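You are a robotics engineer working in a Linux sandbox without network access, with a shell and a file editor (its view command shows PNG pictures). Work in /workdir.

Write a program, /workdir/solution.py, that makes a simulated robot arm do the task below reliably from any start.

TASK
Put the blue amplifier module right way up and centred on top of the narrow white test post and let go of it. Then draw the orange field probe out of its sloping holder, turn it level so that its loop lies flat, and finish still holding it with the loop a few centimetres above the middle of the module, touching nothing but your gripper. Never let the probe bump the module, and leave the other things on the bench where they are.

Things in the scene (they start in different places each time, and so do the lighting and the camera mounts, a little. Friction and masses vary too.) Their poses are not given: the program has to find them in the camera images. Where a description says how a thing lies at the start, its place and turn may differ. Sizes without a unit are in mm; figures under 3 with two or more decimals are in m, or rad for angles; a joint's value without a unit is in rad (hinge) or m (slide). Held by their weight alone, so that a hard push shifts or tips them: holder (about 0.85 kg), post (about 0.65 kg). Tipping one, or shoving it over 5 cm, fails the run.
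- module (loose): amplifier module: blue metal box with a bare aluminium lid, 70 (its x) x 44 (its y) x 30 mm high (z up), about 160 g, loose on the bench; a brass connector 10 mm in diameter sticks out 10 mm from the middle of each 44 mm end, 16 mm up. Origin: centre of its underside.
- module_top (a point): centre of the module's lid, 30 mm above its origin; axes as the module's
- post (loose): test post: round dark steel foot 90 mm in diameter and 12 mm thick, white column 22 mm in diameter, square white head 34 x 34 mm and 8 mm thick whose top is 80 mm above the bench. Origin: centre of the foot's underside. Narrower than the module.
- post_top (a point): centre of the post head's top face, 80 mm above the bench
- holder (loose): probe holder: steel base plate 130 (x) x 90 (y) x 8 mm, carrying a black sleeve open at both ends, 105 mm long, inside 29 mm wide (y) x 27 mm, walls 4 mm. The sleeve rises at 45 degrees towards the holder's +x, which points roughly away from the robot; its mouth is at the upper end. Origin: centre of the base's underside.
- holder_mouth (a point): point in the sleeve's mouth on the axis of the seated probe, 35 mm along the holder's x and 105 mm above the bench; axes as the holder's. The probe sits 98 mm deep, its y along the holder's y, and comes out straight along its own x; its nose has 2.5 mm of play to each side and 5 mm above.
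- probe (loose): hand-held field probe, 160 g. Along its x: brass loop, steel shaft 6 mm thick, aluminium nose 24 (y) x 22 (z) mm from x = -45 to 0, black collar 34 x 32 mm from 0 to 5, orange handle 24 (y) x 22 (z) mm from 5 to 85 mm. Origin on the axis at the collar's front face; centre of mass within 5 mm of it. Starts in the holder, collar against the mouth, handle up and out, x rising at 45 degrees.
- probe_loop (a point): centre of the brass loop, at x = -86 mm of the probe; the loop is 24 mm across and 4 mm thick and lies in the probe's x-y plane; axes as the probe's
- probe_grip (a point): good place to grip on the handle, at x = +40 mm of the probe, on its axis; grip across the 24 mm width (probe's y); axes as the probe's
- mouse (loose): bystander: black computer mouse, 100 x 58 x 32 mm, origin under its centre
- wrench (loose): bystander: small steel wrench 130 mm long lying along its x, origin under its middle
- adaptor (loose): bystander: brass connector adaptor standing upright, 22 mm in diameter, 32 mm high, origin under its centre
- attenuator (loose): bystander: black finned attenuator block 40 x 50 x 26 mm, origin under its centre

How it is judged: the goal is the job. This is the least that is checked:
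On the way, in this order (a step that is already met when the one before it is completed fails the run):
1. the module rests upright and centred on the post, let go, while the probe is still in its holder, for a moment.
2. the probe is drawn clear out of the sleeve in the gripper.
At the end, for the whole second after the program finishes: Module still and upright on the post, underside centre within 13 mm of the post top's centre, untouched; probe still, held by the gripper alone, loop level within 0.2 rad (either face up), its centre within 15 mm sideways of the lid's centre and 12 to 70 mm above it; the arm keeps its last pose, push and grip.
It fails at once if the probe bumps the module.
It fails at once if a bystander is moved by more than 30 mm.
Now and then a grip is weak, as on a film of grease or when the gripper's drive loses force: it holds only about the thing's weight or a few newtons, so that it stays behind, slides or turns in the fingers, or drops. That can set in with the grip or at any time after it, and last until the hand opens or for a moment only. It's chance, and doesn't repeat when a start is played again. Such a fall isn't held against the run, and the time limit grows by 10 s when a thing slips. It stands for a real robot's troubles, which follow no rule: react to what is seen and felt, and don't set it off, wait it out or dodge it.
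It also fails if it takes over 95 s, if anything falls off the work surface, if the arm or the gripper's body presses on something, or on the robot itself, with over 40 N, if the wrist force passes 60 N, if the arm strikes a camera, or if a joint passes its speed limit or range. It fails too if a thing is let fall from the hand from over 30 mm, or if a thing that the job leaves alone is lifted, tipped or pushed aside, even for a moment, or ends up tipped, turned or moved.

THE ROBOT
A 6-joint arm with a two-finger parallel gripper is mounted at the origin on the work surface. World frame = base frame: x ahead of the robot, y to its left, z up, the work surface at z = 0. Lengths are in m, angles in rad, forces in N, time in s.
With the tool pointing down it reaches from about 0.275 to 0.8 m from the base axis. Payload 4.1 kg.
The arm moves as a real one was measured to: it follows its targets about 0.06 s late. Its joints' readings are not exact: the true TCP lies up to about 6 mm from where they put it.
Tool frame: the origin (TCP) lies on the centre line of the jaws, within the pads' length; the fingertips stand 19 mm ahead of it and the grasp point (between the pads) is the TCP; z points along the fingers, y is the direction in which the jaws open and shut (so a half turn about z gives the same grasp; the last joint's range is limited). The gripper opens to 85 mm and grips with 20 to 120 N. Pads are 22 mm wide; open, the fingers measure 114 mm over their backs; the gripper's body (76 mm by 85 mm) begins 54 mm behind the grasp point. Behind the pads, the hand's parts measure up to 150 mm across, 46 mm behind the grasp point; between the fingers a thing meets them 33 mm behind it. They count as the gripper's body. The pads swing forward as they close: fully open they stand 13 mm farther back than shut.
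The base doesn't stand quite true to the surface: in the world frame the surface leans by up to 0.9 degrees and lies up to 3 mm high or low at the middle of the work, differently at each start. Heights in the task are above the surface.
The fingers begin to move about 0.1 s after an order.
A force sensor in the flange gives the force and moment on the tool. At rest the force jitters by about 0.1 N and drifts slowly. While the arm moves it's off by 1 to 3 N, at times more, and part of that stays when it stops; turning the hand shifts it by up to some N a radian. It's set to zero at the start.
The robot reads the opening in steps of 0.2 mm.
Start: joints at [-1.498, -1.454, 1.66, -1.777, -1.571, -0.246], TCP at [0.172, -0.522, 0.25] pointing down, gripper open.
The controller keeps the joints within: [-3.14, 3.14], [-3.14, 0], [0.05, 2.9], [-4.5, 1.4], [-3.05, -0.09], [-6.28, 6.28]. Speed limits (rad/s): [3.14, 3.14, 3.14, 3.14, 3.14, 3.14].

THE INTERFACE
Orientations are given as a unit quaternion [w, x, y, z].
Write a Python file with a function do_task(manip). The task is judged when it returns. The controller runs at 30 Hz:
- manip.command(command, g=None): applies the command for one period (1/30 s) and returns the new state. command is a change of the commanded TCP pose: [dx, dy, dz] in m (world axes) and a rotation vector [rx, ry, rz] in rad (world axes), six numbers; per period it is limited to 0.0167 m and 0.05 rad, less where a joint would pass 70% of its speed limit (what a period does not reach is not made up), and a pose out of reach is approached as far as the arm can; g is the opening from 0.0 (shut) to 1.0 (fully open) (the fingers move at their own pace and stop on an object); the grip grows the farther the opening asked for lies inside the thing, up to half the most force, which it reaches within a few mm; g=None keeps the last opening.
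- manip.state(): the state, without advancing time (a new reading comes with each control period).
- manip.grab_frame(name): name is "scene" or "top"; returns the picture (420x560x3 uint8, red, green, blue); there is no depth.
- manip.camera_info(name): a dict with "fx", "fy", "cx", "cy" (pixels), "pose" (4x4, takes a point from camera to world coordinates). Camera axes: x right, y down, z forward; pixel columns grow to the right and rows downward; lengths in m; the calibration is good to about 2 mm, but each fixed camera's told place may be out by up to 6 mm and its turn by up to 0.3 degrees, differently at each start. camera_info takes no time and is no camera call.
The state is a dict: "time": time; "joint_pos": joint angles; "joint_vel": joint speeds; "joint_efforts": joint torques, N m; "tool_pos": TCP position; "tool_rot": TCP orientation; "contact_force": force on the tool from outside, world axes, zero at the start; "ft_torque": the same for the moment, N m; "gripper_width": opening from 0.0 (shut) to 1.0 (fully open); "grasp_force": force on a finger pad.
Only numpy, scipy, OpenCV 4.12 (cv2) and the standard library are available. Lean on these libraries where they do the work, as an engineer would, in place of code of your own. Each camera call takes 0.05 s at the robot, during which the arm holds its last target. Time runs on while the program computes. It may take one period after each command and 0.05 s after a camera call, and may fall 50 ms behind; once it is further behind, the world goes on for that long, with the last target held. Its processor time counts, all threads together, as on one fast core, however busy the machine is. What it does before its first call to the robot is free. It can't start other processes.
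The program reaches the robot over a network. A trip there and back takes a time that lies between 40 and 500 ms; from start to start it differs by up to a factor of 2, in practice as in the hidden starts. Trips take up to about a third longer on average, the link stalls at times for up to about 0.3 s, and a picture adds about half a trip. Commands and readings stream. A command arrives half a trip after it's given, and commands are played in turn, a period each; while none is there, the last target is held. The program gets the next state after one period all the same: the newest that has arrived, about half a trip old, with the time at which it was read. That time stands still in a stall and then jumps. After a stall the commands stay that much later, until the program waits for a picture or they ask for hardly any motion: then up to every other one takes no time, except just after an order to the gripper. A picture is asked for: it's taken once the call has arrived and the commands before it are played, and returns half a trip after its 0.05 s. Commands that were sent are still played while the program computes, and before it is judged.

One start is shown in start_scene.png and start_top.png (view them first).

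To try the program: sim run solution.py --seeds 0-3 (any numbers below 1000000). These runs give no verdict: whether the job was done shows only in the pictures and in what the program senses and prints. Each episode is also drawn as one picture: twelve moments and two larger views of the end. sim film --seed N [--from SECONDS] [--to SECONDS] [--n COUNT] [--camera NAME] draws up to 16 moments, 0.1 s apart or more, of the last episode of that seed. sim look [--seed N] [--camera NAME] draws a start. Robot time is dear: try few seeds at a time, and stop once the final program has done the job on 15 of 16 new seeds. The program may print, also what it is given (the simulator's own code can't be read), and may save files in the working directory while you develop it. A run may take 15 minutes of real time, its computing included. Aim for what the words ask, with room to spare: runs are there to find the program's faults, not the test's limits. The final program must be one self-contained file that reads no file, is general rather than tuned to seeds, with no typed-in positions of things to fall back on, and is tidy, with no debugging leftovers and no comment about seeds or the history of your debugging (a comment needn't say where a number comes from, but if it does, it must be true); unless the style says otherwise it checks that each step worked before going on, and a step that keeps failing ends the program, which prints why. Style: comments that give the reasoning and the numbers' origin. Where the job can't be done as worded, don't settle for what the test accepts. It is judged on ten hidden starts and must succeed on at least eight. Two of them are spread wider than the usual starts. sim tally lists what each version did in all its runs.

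View /workdir/start_scene.png

View /workdir/start_top.png

```bash
cd /workdir; ls -la; sim --help; sim run --help; sim look --help; sim film --help; nproc; python3 -V; python3 -c "import scipy,numpy;print(scipy.__version__,numpy.__version__)"; pip list 2>/dev/null
```

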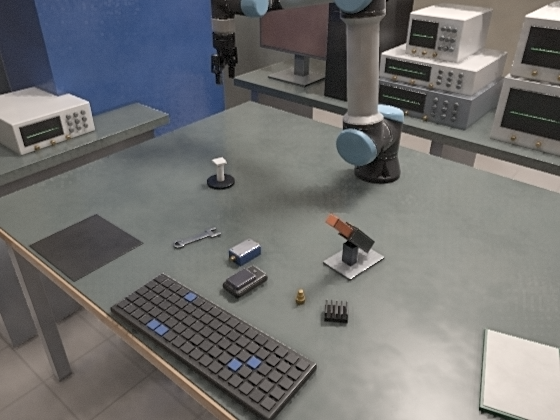

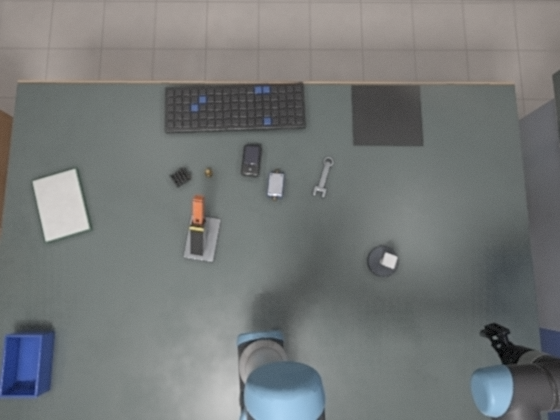

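```text
total 596
drwxr-xr-x  3 agent agent   4096 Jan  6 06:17 .
drwxr-xr-x 23 root  root    4096 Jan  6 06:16 ..
drwxr-xr-x  2 agent agent   4096 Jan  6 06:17 pics
-rw-r--r--  1 agent agent 330055 Jan  1  1970 start_scene.png
-rw-r--r--  1 agent agent 263284 Jan  1  1970 start_top.png
usage: sim [-h] {run,look,film,tally} ...

positional arguments:
  {run,look,film,tally}

options:
  -h, --help            show this help message and exit
usage: sim run [-h] [--seeds SEEDS] [--film] program

positional arguments:
  program

options:
  -h, --help     show this help message and exit
  --seeds SEEDS
  --film
usage: sim look [-h] [--seed SEED] [--camera CAMERA]

options:
  -h, --help       show this help message and exit
  --seed SEED
  --camera CAMERA
usage: sim film [-h] [--seed SEED] [--from START] [--to STOP] [--n N]
                [--camera CAMERA]

options:
  -h, --help       show this help message and exit
  --seed SEED
  --from START
  --to STOP
  --n N
  --camera CAMERA
4
Python 3.13.15
1.16.1 2.3.5
```

```bash
cd /workdir; for s in 0 1 2 3; do sim look --seed $s; done; ls -la pics; sim tally
```

```text
picture: /workdir/pics/look_1.png
picture: /workdir/pics/look_2.png
picture: /workdir/pics/look_3.png
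picture: /workdir/pics/look_4.png
total 1272
drwxr-xr-x 2 agent agent   4096 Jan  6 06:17 .
drwxr-xr-x 3 agent agent   4096 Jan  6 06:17 ..
-rw-r--r-- 1 agent agent 320536 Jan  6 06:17 look_1.png
-rw-r--r-- 1 agent agent 326498 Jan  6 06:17 look_2.png
-rw-r--r-- 1 agent agent 322300 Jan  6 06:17 look_3.png
-rw-r--r-- 1 agent agent 317507 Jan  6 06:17 look_4.png
no runs yet
```

```bash
cd /workdir; mkdir -p data; cat > cap.py <<'E'
import numpy as np, pickle, time, os
def do_task(manip):
    d={'state':manip.state()}
    print(d['state'])
    for n in ('scene','top'):
        d[n+'_info']=manip.camera_info(n)
        d[n]=[manip.grab_frame(n) for i in range(2)]
        print(n,d[n+'_info'],manip.state()['time'])
    k=len(os.listdir('/workdir/data'))
    pickle.dump(d,open('/workdir/data/c%02d_%d.pkl'%(k,os.getpid()),'wb'))
E
time sim run cap.py --seeds 0-3; ls data pics
```

```text
seed 0: ran (3.33 s)
  peaks (forces smoothed over 0.04 s; joint_speed as a share of its limit): {'wrist_N': 0.02, 'joint_speed': 0.0}
  printed:
    {'time': 0.0, 'joint_pos': array([-1.498116, -1.453512,  1.660032, -1.777296, -1.5708  , -0.246144]), 'joint_vel': array([ 1.31188119e-03, -9.33625636e-04, -3.54296356e-03, -1.18208987e-03,
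           -2.84535420e-03, -4.19807668e-05]), 'joint_efforts': array([-1.30684360e-01, -2.76296007e+01, -2.27208734e+01, -2.53808589e+00,
           -2.31668592e-05,  1.82677424e-03]), 'tool_pos': array([ 0.17237862, -0.52225792,  0.25029665]), 'tool_rot': array([-6.60082299e-06,  8.10385819e-01, -5.85896598e-01, -7.94335524e-06]), 'contact_force': array([0., 0., 0.]), 'ft_torque': array([-9.06042205e-05, -1.27483033e-03,  7.71158123e-04]), 'grasp_force': 0.0, 'gripper_width': 1.0001405152224825}
    scene {'fx': 480.2658448199055, 'fy': 480.2658448199055, 'cx': 273.29308310179397, 'cy': 204.19417520060995, 'pose': array([[-0.6582881 ,  0.40601336, -0.6338848 ,  1.27714665],
           [ 0.75261465,  0.37187388, -0.54339764,  0.64448355],
           [ 0.0150985 , -0.83478319, -0.55037175,  0.7641384 ],
           [ 0.        ,  0.        ,  0.        ,  1.        ]])} 0.8333
    top {'fx': 408.29552998628634, 'fy': 408.29552998628634, 'cx': 274.84991532495303, 'cy': 205.7700031967672, 'pose': array([[-0.00731821, -0.9884285 ,  0.15151089,  0.35082325],
           [-0.99995228,  0.00821405,  0.00528771, -0.03679564],
           [-0.00647104, -0.15146496, -0.98844145,  1.23333674],
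           [ 0.        ,  0.        ,  0.        ,  1.        ]])} 1.8833
seed 1: ran (3.41 s)
  peaks (forces smoothed over 0.04 s; joint_speed as a share of its limit): {'wrist_N': 0.02, 'joint_speed': 0.0}
  printed:
    {'time': 0.0, 'joint_pos': array([-1.498092, -1.453488,  1.660008, -1.77732 , -1.570788, -0.246084]), 'joint_vel': array([-0.00061137,  0.00061558, -0.00255423, -0.0002052 ,  0.00428366,
            0.00279538]), 'joint_efforts': array([ 3.62108422e-01, -2.79600343e+01, -2.26673728e+01, -2.52347636e+00,
            2.56729653e-02,  4.38877426e-03]), 'tool_pos': array([ 0.17239538, -0.52226975,  0.25029786]), 'tool_rot': array([-1.27178070e-06,  8.10375273e-01, -5.85911185e-01,  4.36916023e-06]), 'contact_force': array([0., 0., 0.]), 'ft_torque': array([0.01477601, 0.0098501 , 0.00556776]), 'grasp_force': 0.0, 'gripper_width': 1.0001405152224825}
    scene {'fx': 480.2658448199055, 'fy': 480.2658448199055, 'cx': 273.29308310179397, 'cy': 204.19417520060995, 'pose': array([[-0.64018596,  0.39638084, -0.65806091,  1.28858047],
           [ 0.76808245,  0.34646786, -0.53852519,  0.63001175],
           [ 0.01453589, -0.8502013 , -0.52625703,  0.70752032],
           [ 0.        ,  0.        ,  0.        ,  1.        ]])} 0.8583
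    top {'fx': 408.29552998628634, 'fy': 408.29552998628634, 'cx': 274.84991532495303, 'cy': 205.7700031967672, 'pose': array([[-1.99790239e-02, -9.88760259e-01,  1.48168782e-01,
             3.48564776e-01],
           [-9.99796269e-01,  2.01843184e-02, -1.18119229e-04,
            -1.48954618e-02],
           [-2.87389428e-03, -1.48140956e-01, -9.88962081e-01,
             1.25383757e+00],
           [ 0.00000000e+00,  0.00000000e+00,  0.00000000e+00,
             1.00000000e+00]])} 1.9583
seed 2: ran (3.13 s)
  peaks (forces smoothed over 0.04 s; joint_speed as a share of its limit): {'wrist_N': 0.02, 'joint_speed': 0.0}
  printed:
    {'time': 0.0, 'joint_pos': array([-1.498068, -1.453488,  1.66002 , -1.777296, -1.570824, -0.246072]), 'joint_vel': array([-0.00101726, -0.00126679,  0.00177955,  0.00141434,  0.00177748,
           -0.00269777]), 'joint_efforts': array([-2.46111694e-01, -2.75677883e+01, -2.27307268e+01, -2.54090019e+00,
           -4.68424881e-03, -3.30498834e-03]), 'tool_pos': array([ 0.17239804, -0.52225619,  0.25028965]), 'tool_rot': array([-3.47540285e-06,  8.10378789e-01, -5.85906322e-01, -2.09911544e-05]), 'contact_force': array([0., 0., 0.]), 'ft_torque': array([-0.00022683,  0.00214663,  0.00161876]), 'grasp_force': 0.0, 'gripper_width': 1.0001405152224825}
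    scene {'fx': 480.2658448199055, 'fy': 480.2658448199055, 'cx': 273.29308310179397, 'cy': 204.19417520060995, 'pose': array([[-0.65372244,  0.4196865 , -0.62969057,  1.29427972],
           [ 0.75658869,  0.34615642, -0.55475156,  0.64923291],
           [-0.01485031, -0.8390703 , -0.54382028,  0.75031621],
           [ 0.        ,  0.        ,  0.        ,  1.        ]])} 0.775
    top {'fx': 408.29552998628634, 'fy': 408.29552998628634, 'cx': 274.84991532495303, 'cy': 205.7700031967672, 'pose': array([[ 0.01439926, -0.98724861,  0.15853339,  0.34111111],
           [-0.99975431, -0.01688721, -0.01435755, -0.01204816],
           [ 0.01685165, -0.15828771, -0.98724922,  1.25617655],
           [ 0.        ,  0.        ,  0.        ,  1.        ]])} 1.7
seed 3: ran (3.01 s)
  peaks (forces smoothed over 0.04 s; joint_speed as a share of its limit): {'wrist_N': 0.02, 'joint_speed': 0.0}
  printed:
    {'time': 0.0, 'joint_pos': array([-1.498092, -1.453488,  1.659996, -1.777296, -1.570764, -0.246096]), 'joint_vel': array([-0.0013226 ,  0.00185867,  0.00069568,  0.00087613, -0.00035164,
           -0.00185383]), 'joint_efforts': array([-4.69089946e-01, -2.78407107e+01, -2.26894759e+01, -2.52425294e+00,
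           -2.17926263e-02, -7.27405362e-04]), 'tool_pos': array([ 0.17240132, -0.52226723,  0.25030126]), 'tool_rot': array([-1.35845152e-05,  8.10378789e-01, -5.85906323e-01,  9.69795040e-06]), 'contact_force': array([0., 0., 0.]), 'ft_torque': array([-0.01163233,  0.00182194,  0.00886762]), 'grasp_force': 0.0, 'gripper_width': 1.0001405152224825}
    scene {'fx': 480.2658448199055, 'fy': 480.2658448199055, 'cx': 273.29308310179397, 'cy': 204.19417520060995, 'pose': array([[-0.65205035,  0.42576128, -0.62734176,  1.28432509],
           [ 0.75805567,  0.35138671, -0.54943515,  0.63832382],
           [-0.01348866, -0.83381936, -0.55187257,  0.75516222],
           [ 0.        ,  0.        ,  0.        ,  1.        ]])} 0.7333
    top {'fx': 408.29552998628634, 'fy': 408.29552998628634, 'cx': 274.84991532495303, 'cy': 205.7700031967672, 'pose': array([[ 0.02338539, -0.98979403,  0.14057345,  0.33876413],
           [-0.99966386, -0.02157723,  0.01437337, -0.02119007],
           [-0.01119349, -0.14086232, -0.98996591,  1.25314422],
           [ 0.        ,  0.        ,  0.        ,  1.        ]])} 1.5833
4 run
data:
c00_1059.pkl
c01_1060.pkl
c02_1055.pkl
c03_1058.pkl

pics:
look_1.png
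look_2.png
look_3.png
look_4.png

real	0m7.781s
user	0m0.079s
sys	0m0.079s
```

```bash
cd /workdir; sim run cap.py --seeds 4-23 | grep -E "^seed"; ls data; cat > mont.py <<'E'
import pickle,glob,cv2,numpy as np
D=[pickle.load(open(f,'rb')) for f in sorted(glob.glob('data/c*.pkl'))]
for n in('top','scene'):
  for k in range(2):
    im=[d[n][0] for d in D[12*k:12*k+12]]
    m=np.vstack([np.hstack(im[i*3:i*3+3]) for i in range(4)])
    cv2.imwrite(f'pics/m_{n}{k}.png',m[...,::-1])
print([np.std(d['top'][0].astype(float)-d['top'][1]) for d in D])
E
python3 mont.py
```

View /workdir/pics/m_top0.png

View /workdir/pics/m_scene0.png

View /workdir/pics/m_top1.png

```text
seed 4: ran (3.48 s)
seed 5: ran (3.21 s)
seed 6: ran (3.48 s)
seed 7: ran (3.35 s)
seed 8: ran (3.2 s)
seed 9: ran (2.56 s)
seed 10: ran (2.96 s)
seed 11: ran (2.64 s)
seed 12: ran (3.13 s)
seed 13: ran (3.48 s, 0.07 s of it while the program computed)
seed 14: ran (2.64 s)
seed 15: ran (3.57 s)
seed 16: ran (2.57 s)
seed 17: ran (3.02 s)
seed 18: ran (2.75 s)
seed 19: ran (2.78 s)
seed 20: ran (2.87 s)
seed 21: ran (2.92 s)
seed 22: ran (2.71 s)
seed 23: ran (3.29 s)
c00_1059.pkl
c01_1060.pkl
c02_1055.pkl
c03_1058.pkl
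c04_1723.pkl
c05_1720.pkl
c06_1721.pkl
c07_1719.pkl
c08_2362.pkl
c09_2359.pkl
c10_2365.pkl
c11_2368.pkl
c12_2957.pkl
c13_3002.pkl
c14_3005.pkl
c15_3008.pkl
c16_3514.pkl
c17_3642.pkl
c18_3645.pkl
c19_3649.pkl
c20_4034.pkl
c21_4287.pkl
c22_4283.pkl
c23_4334.pkl
[np.float64(2.0416374809456115), np.float64(2.150883776441068), np.float64(1.9188695314416984), np.float64(1.8852636569066281), np.float64(1.9682852349939564), np.float64(2.157746512276048), np.float64(2.1518193111112778), np.float64(1.953955478100777), np.float64(1.9752081603187244), np.float64(2.2569379768624604), np.float64(2.1061055041336547), np.float64(1.8714531117017204), np.float64(2.009325592899787), np.float64(2.130561989245734), np.float64(2.2349874766990823), np.float64(1.9748535030424472), np.float64(1.9861659914614078), np.float64(1.971679077361293), np.float64(2.007091464438202), np.float64(2.201381525085008), np.float64(2.0799449369767182), np.float64(1.9167555164221701), np.float64(2.2234598874781812), np.float64(2.096754375752556)]
```

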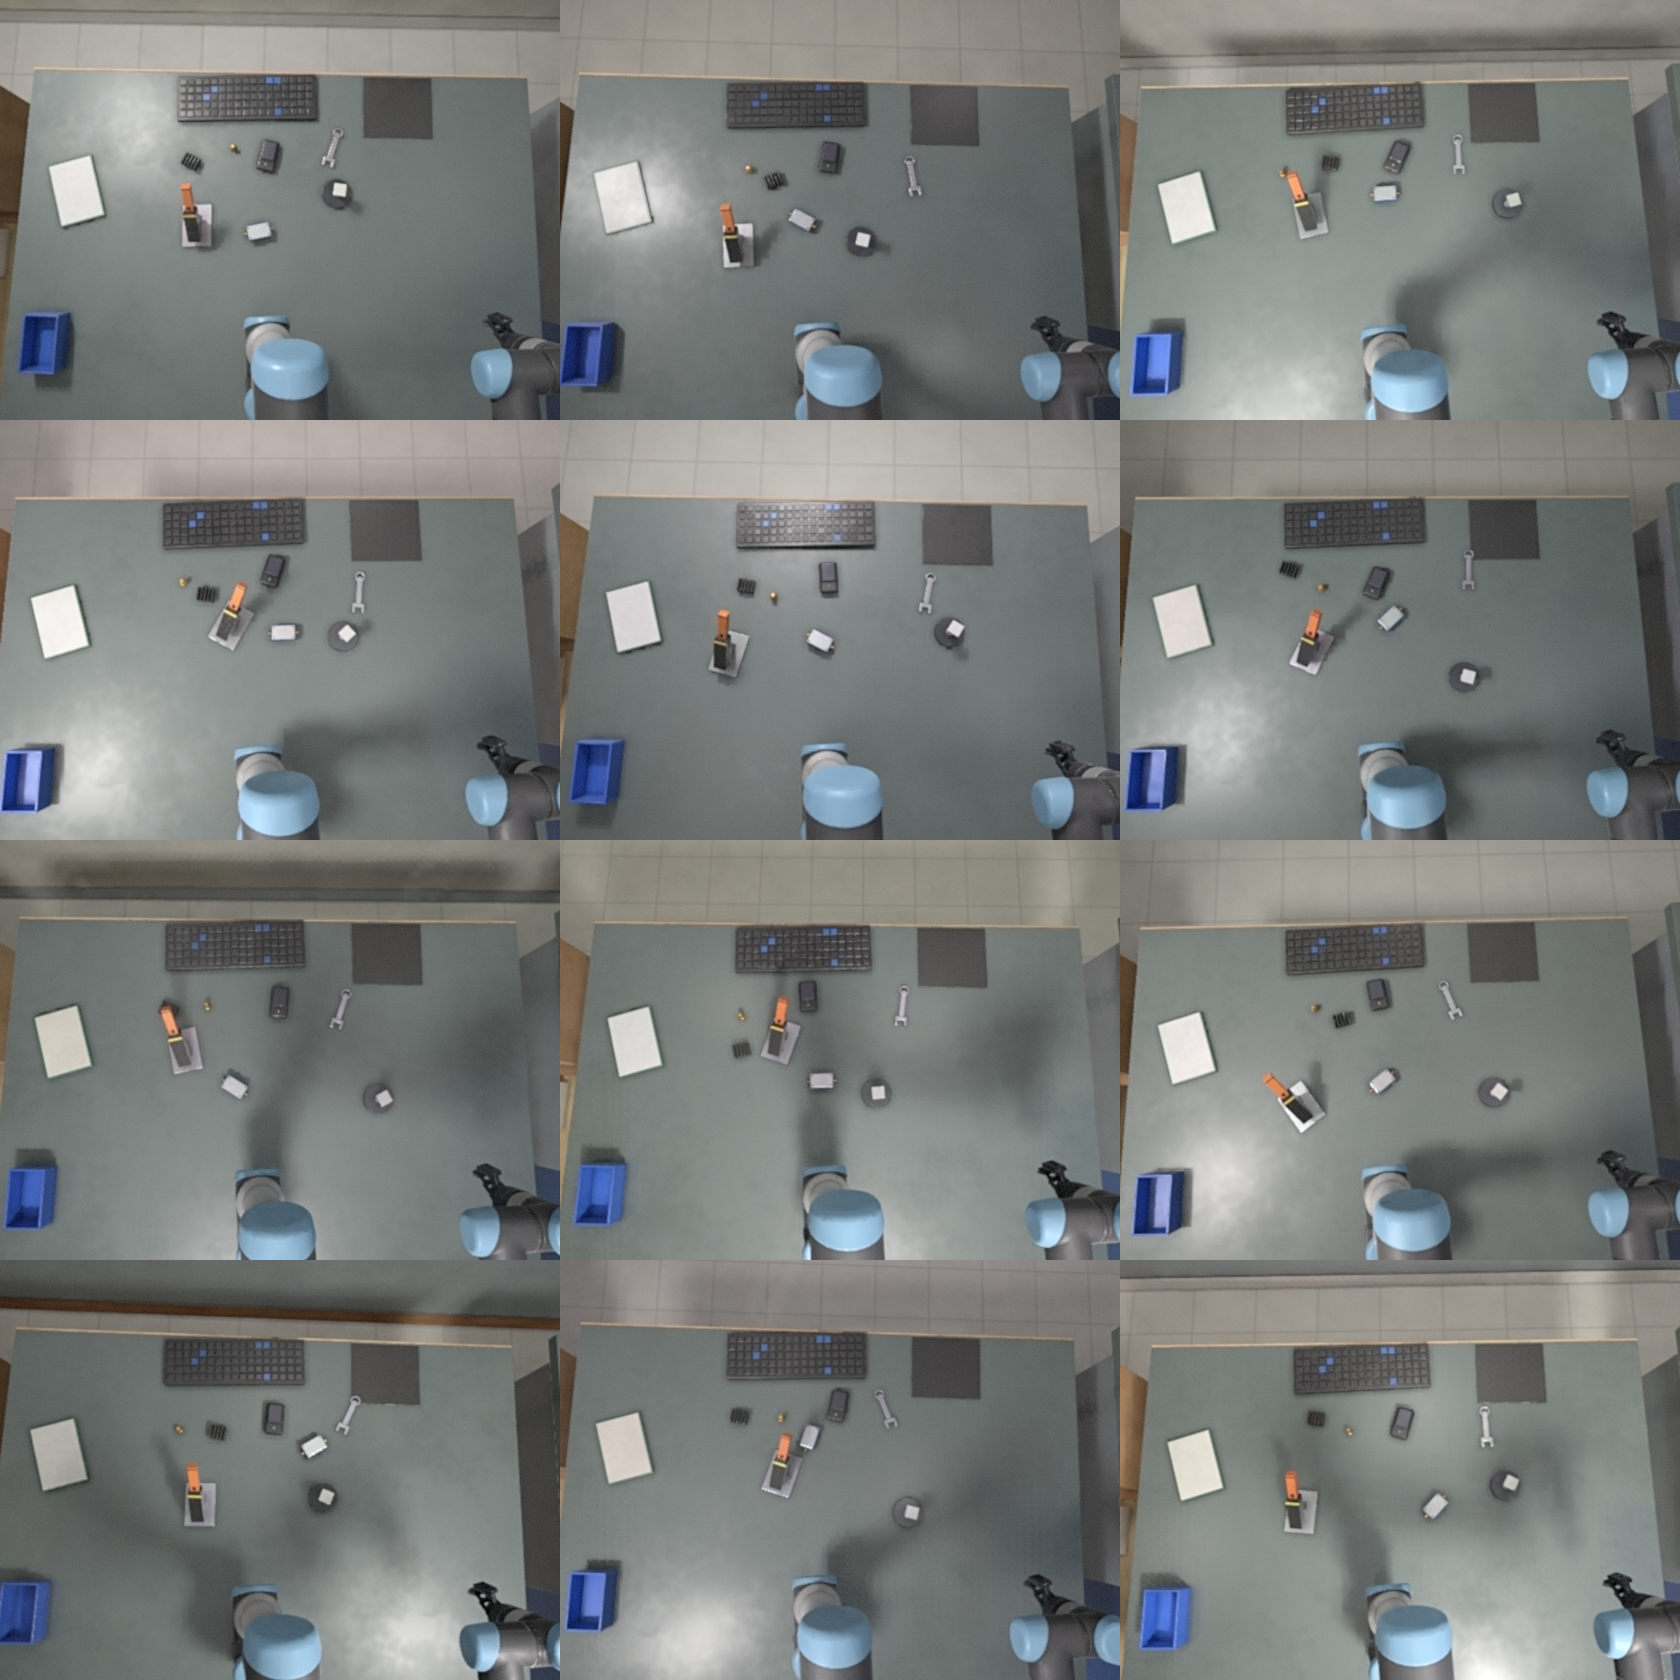

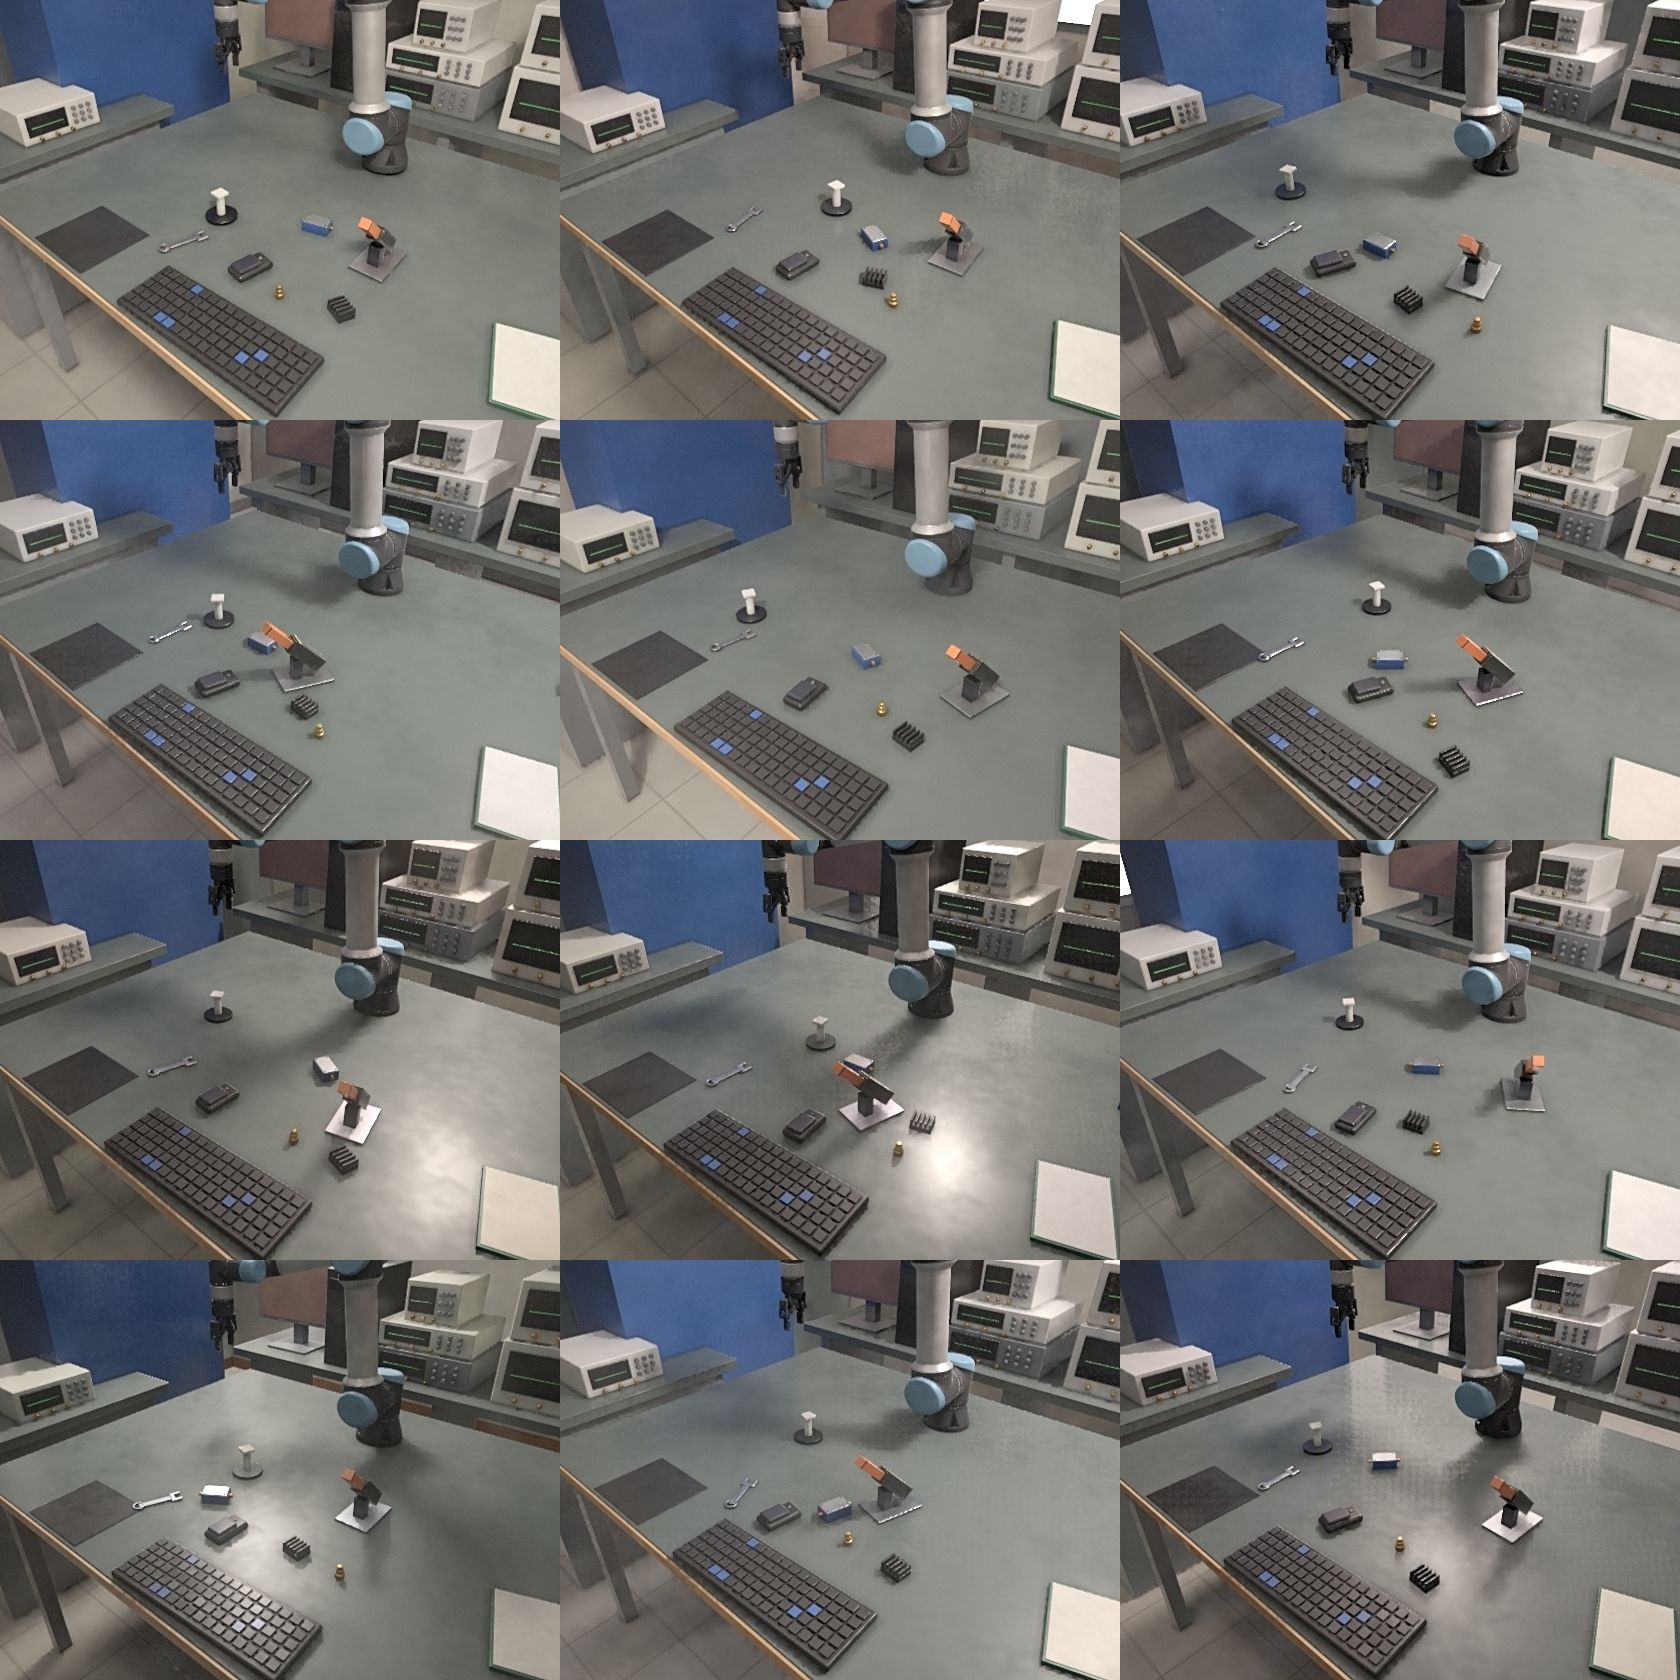

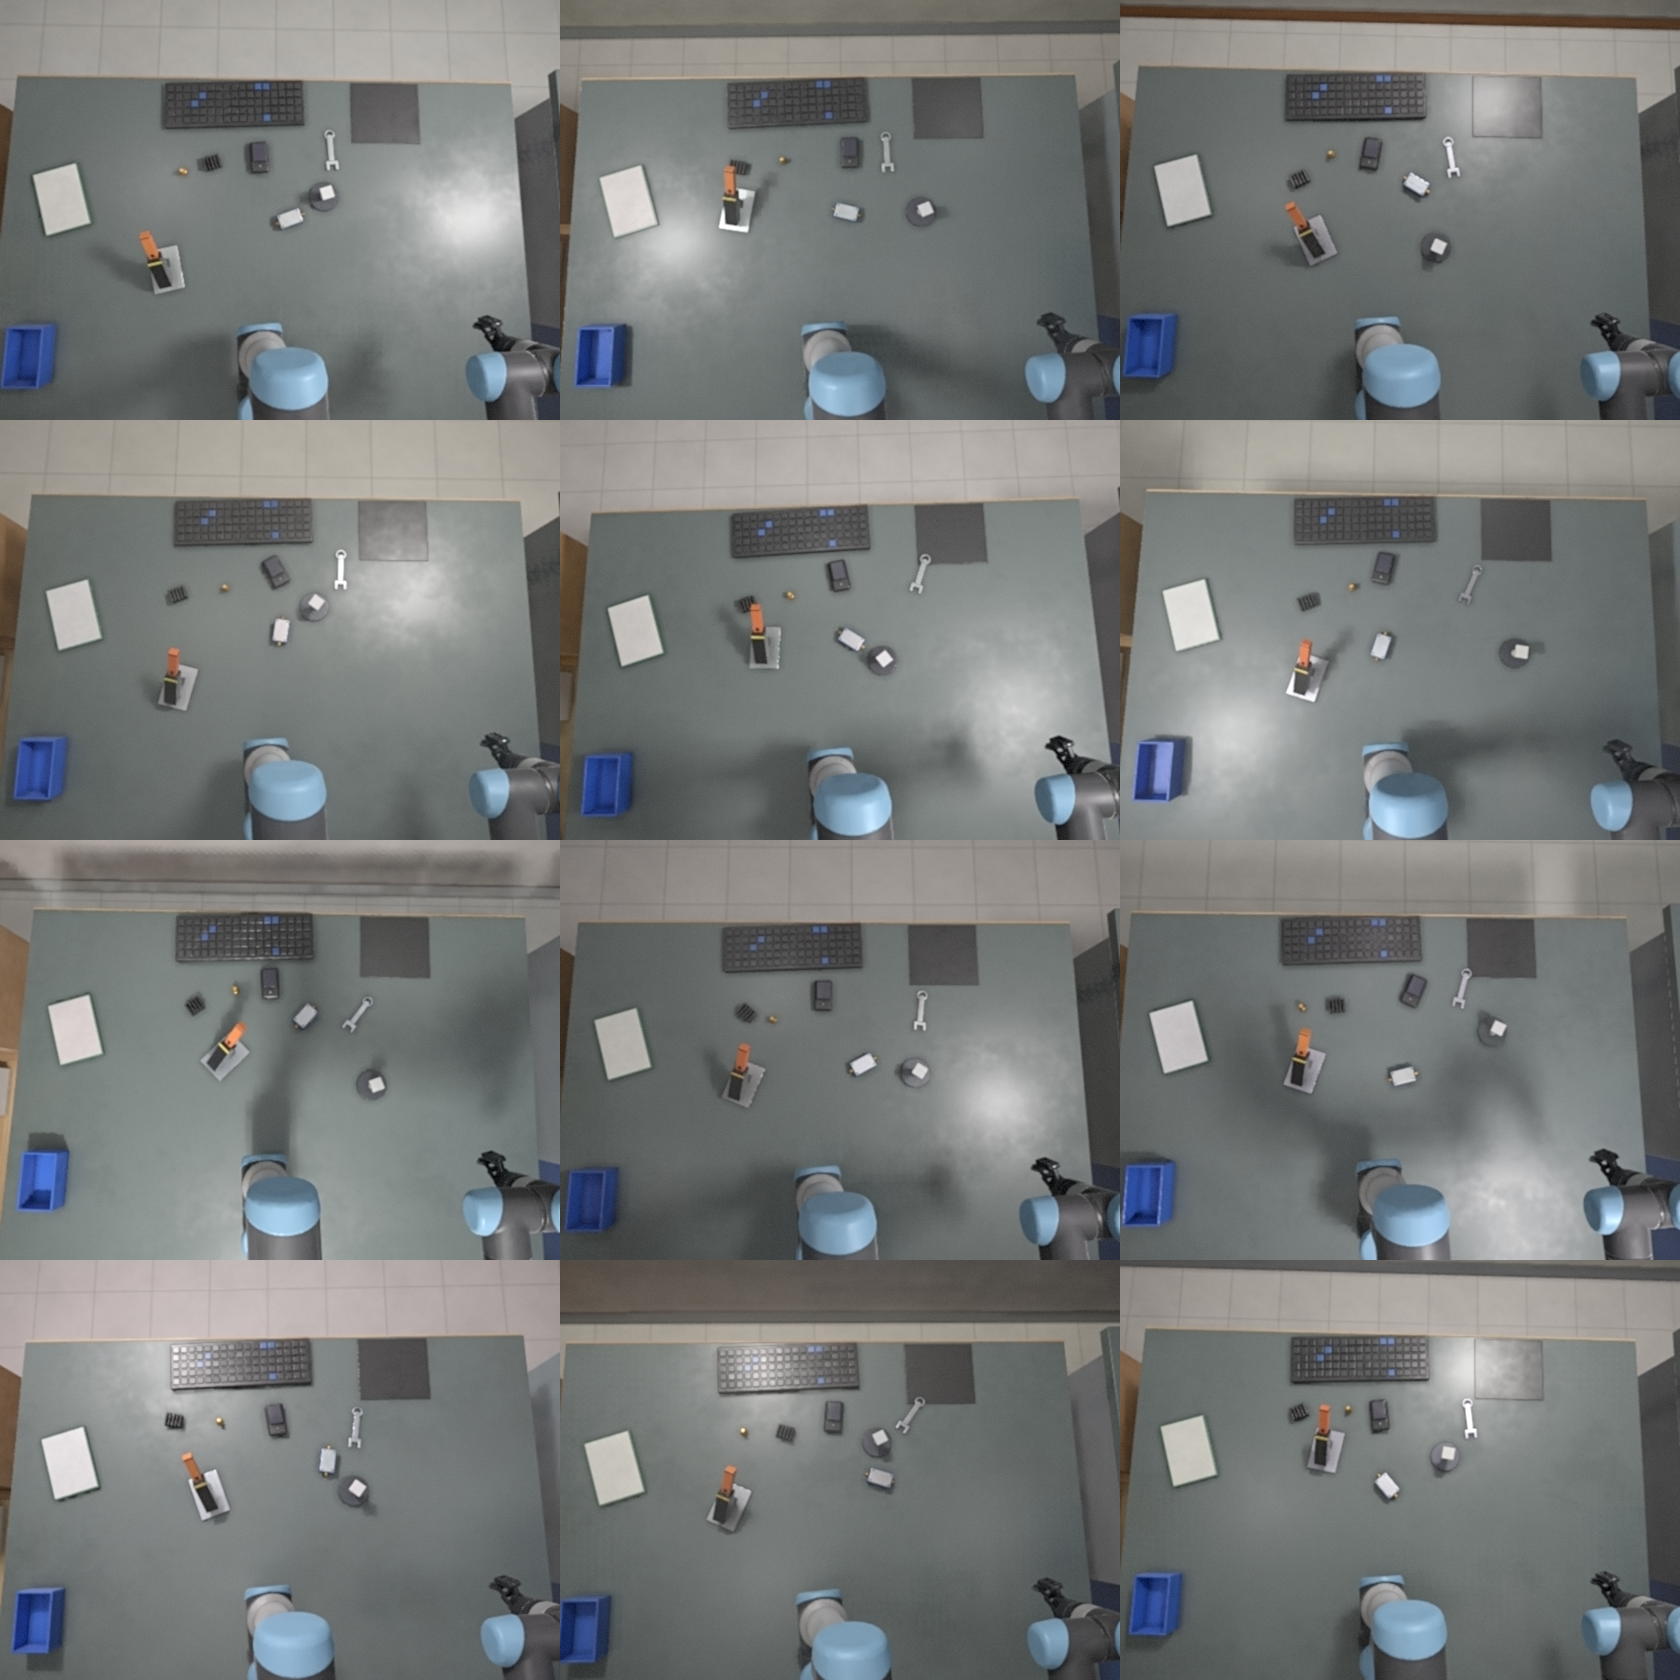

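```bash
cd /workdir; cat > z.py <<'E'
import pickle,glob,cv2,numpy as np
D=[pickle.load(open(f,'rb')) for f in sorted(glob.glob('data/c*.pkl'))]
rows=[]
for i in (3,7,9,10):
    d=D[i]
    a=d['top'][0][130:270,170:400]; b=d['scene'][0][160:300,180:410]
    rows.append(np.hstack([cv2.resize(x,None,fx=4,fy=4,interpolation=cv2.INTER_CUBIC) for x in (a,b)]))
cv2.imwrite('pics/z.png',np.vstack(rows)[...,::-1])
E
python3 z.py
```

View /workdir/pics/z.png

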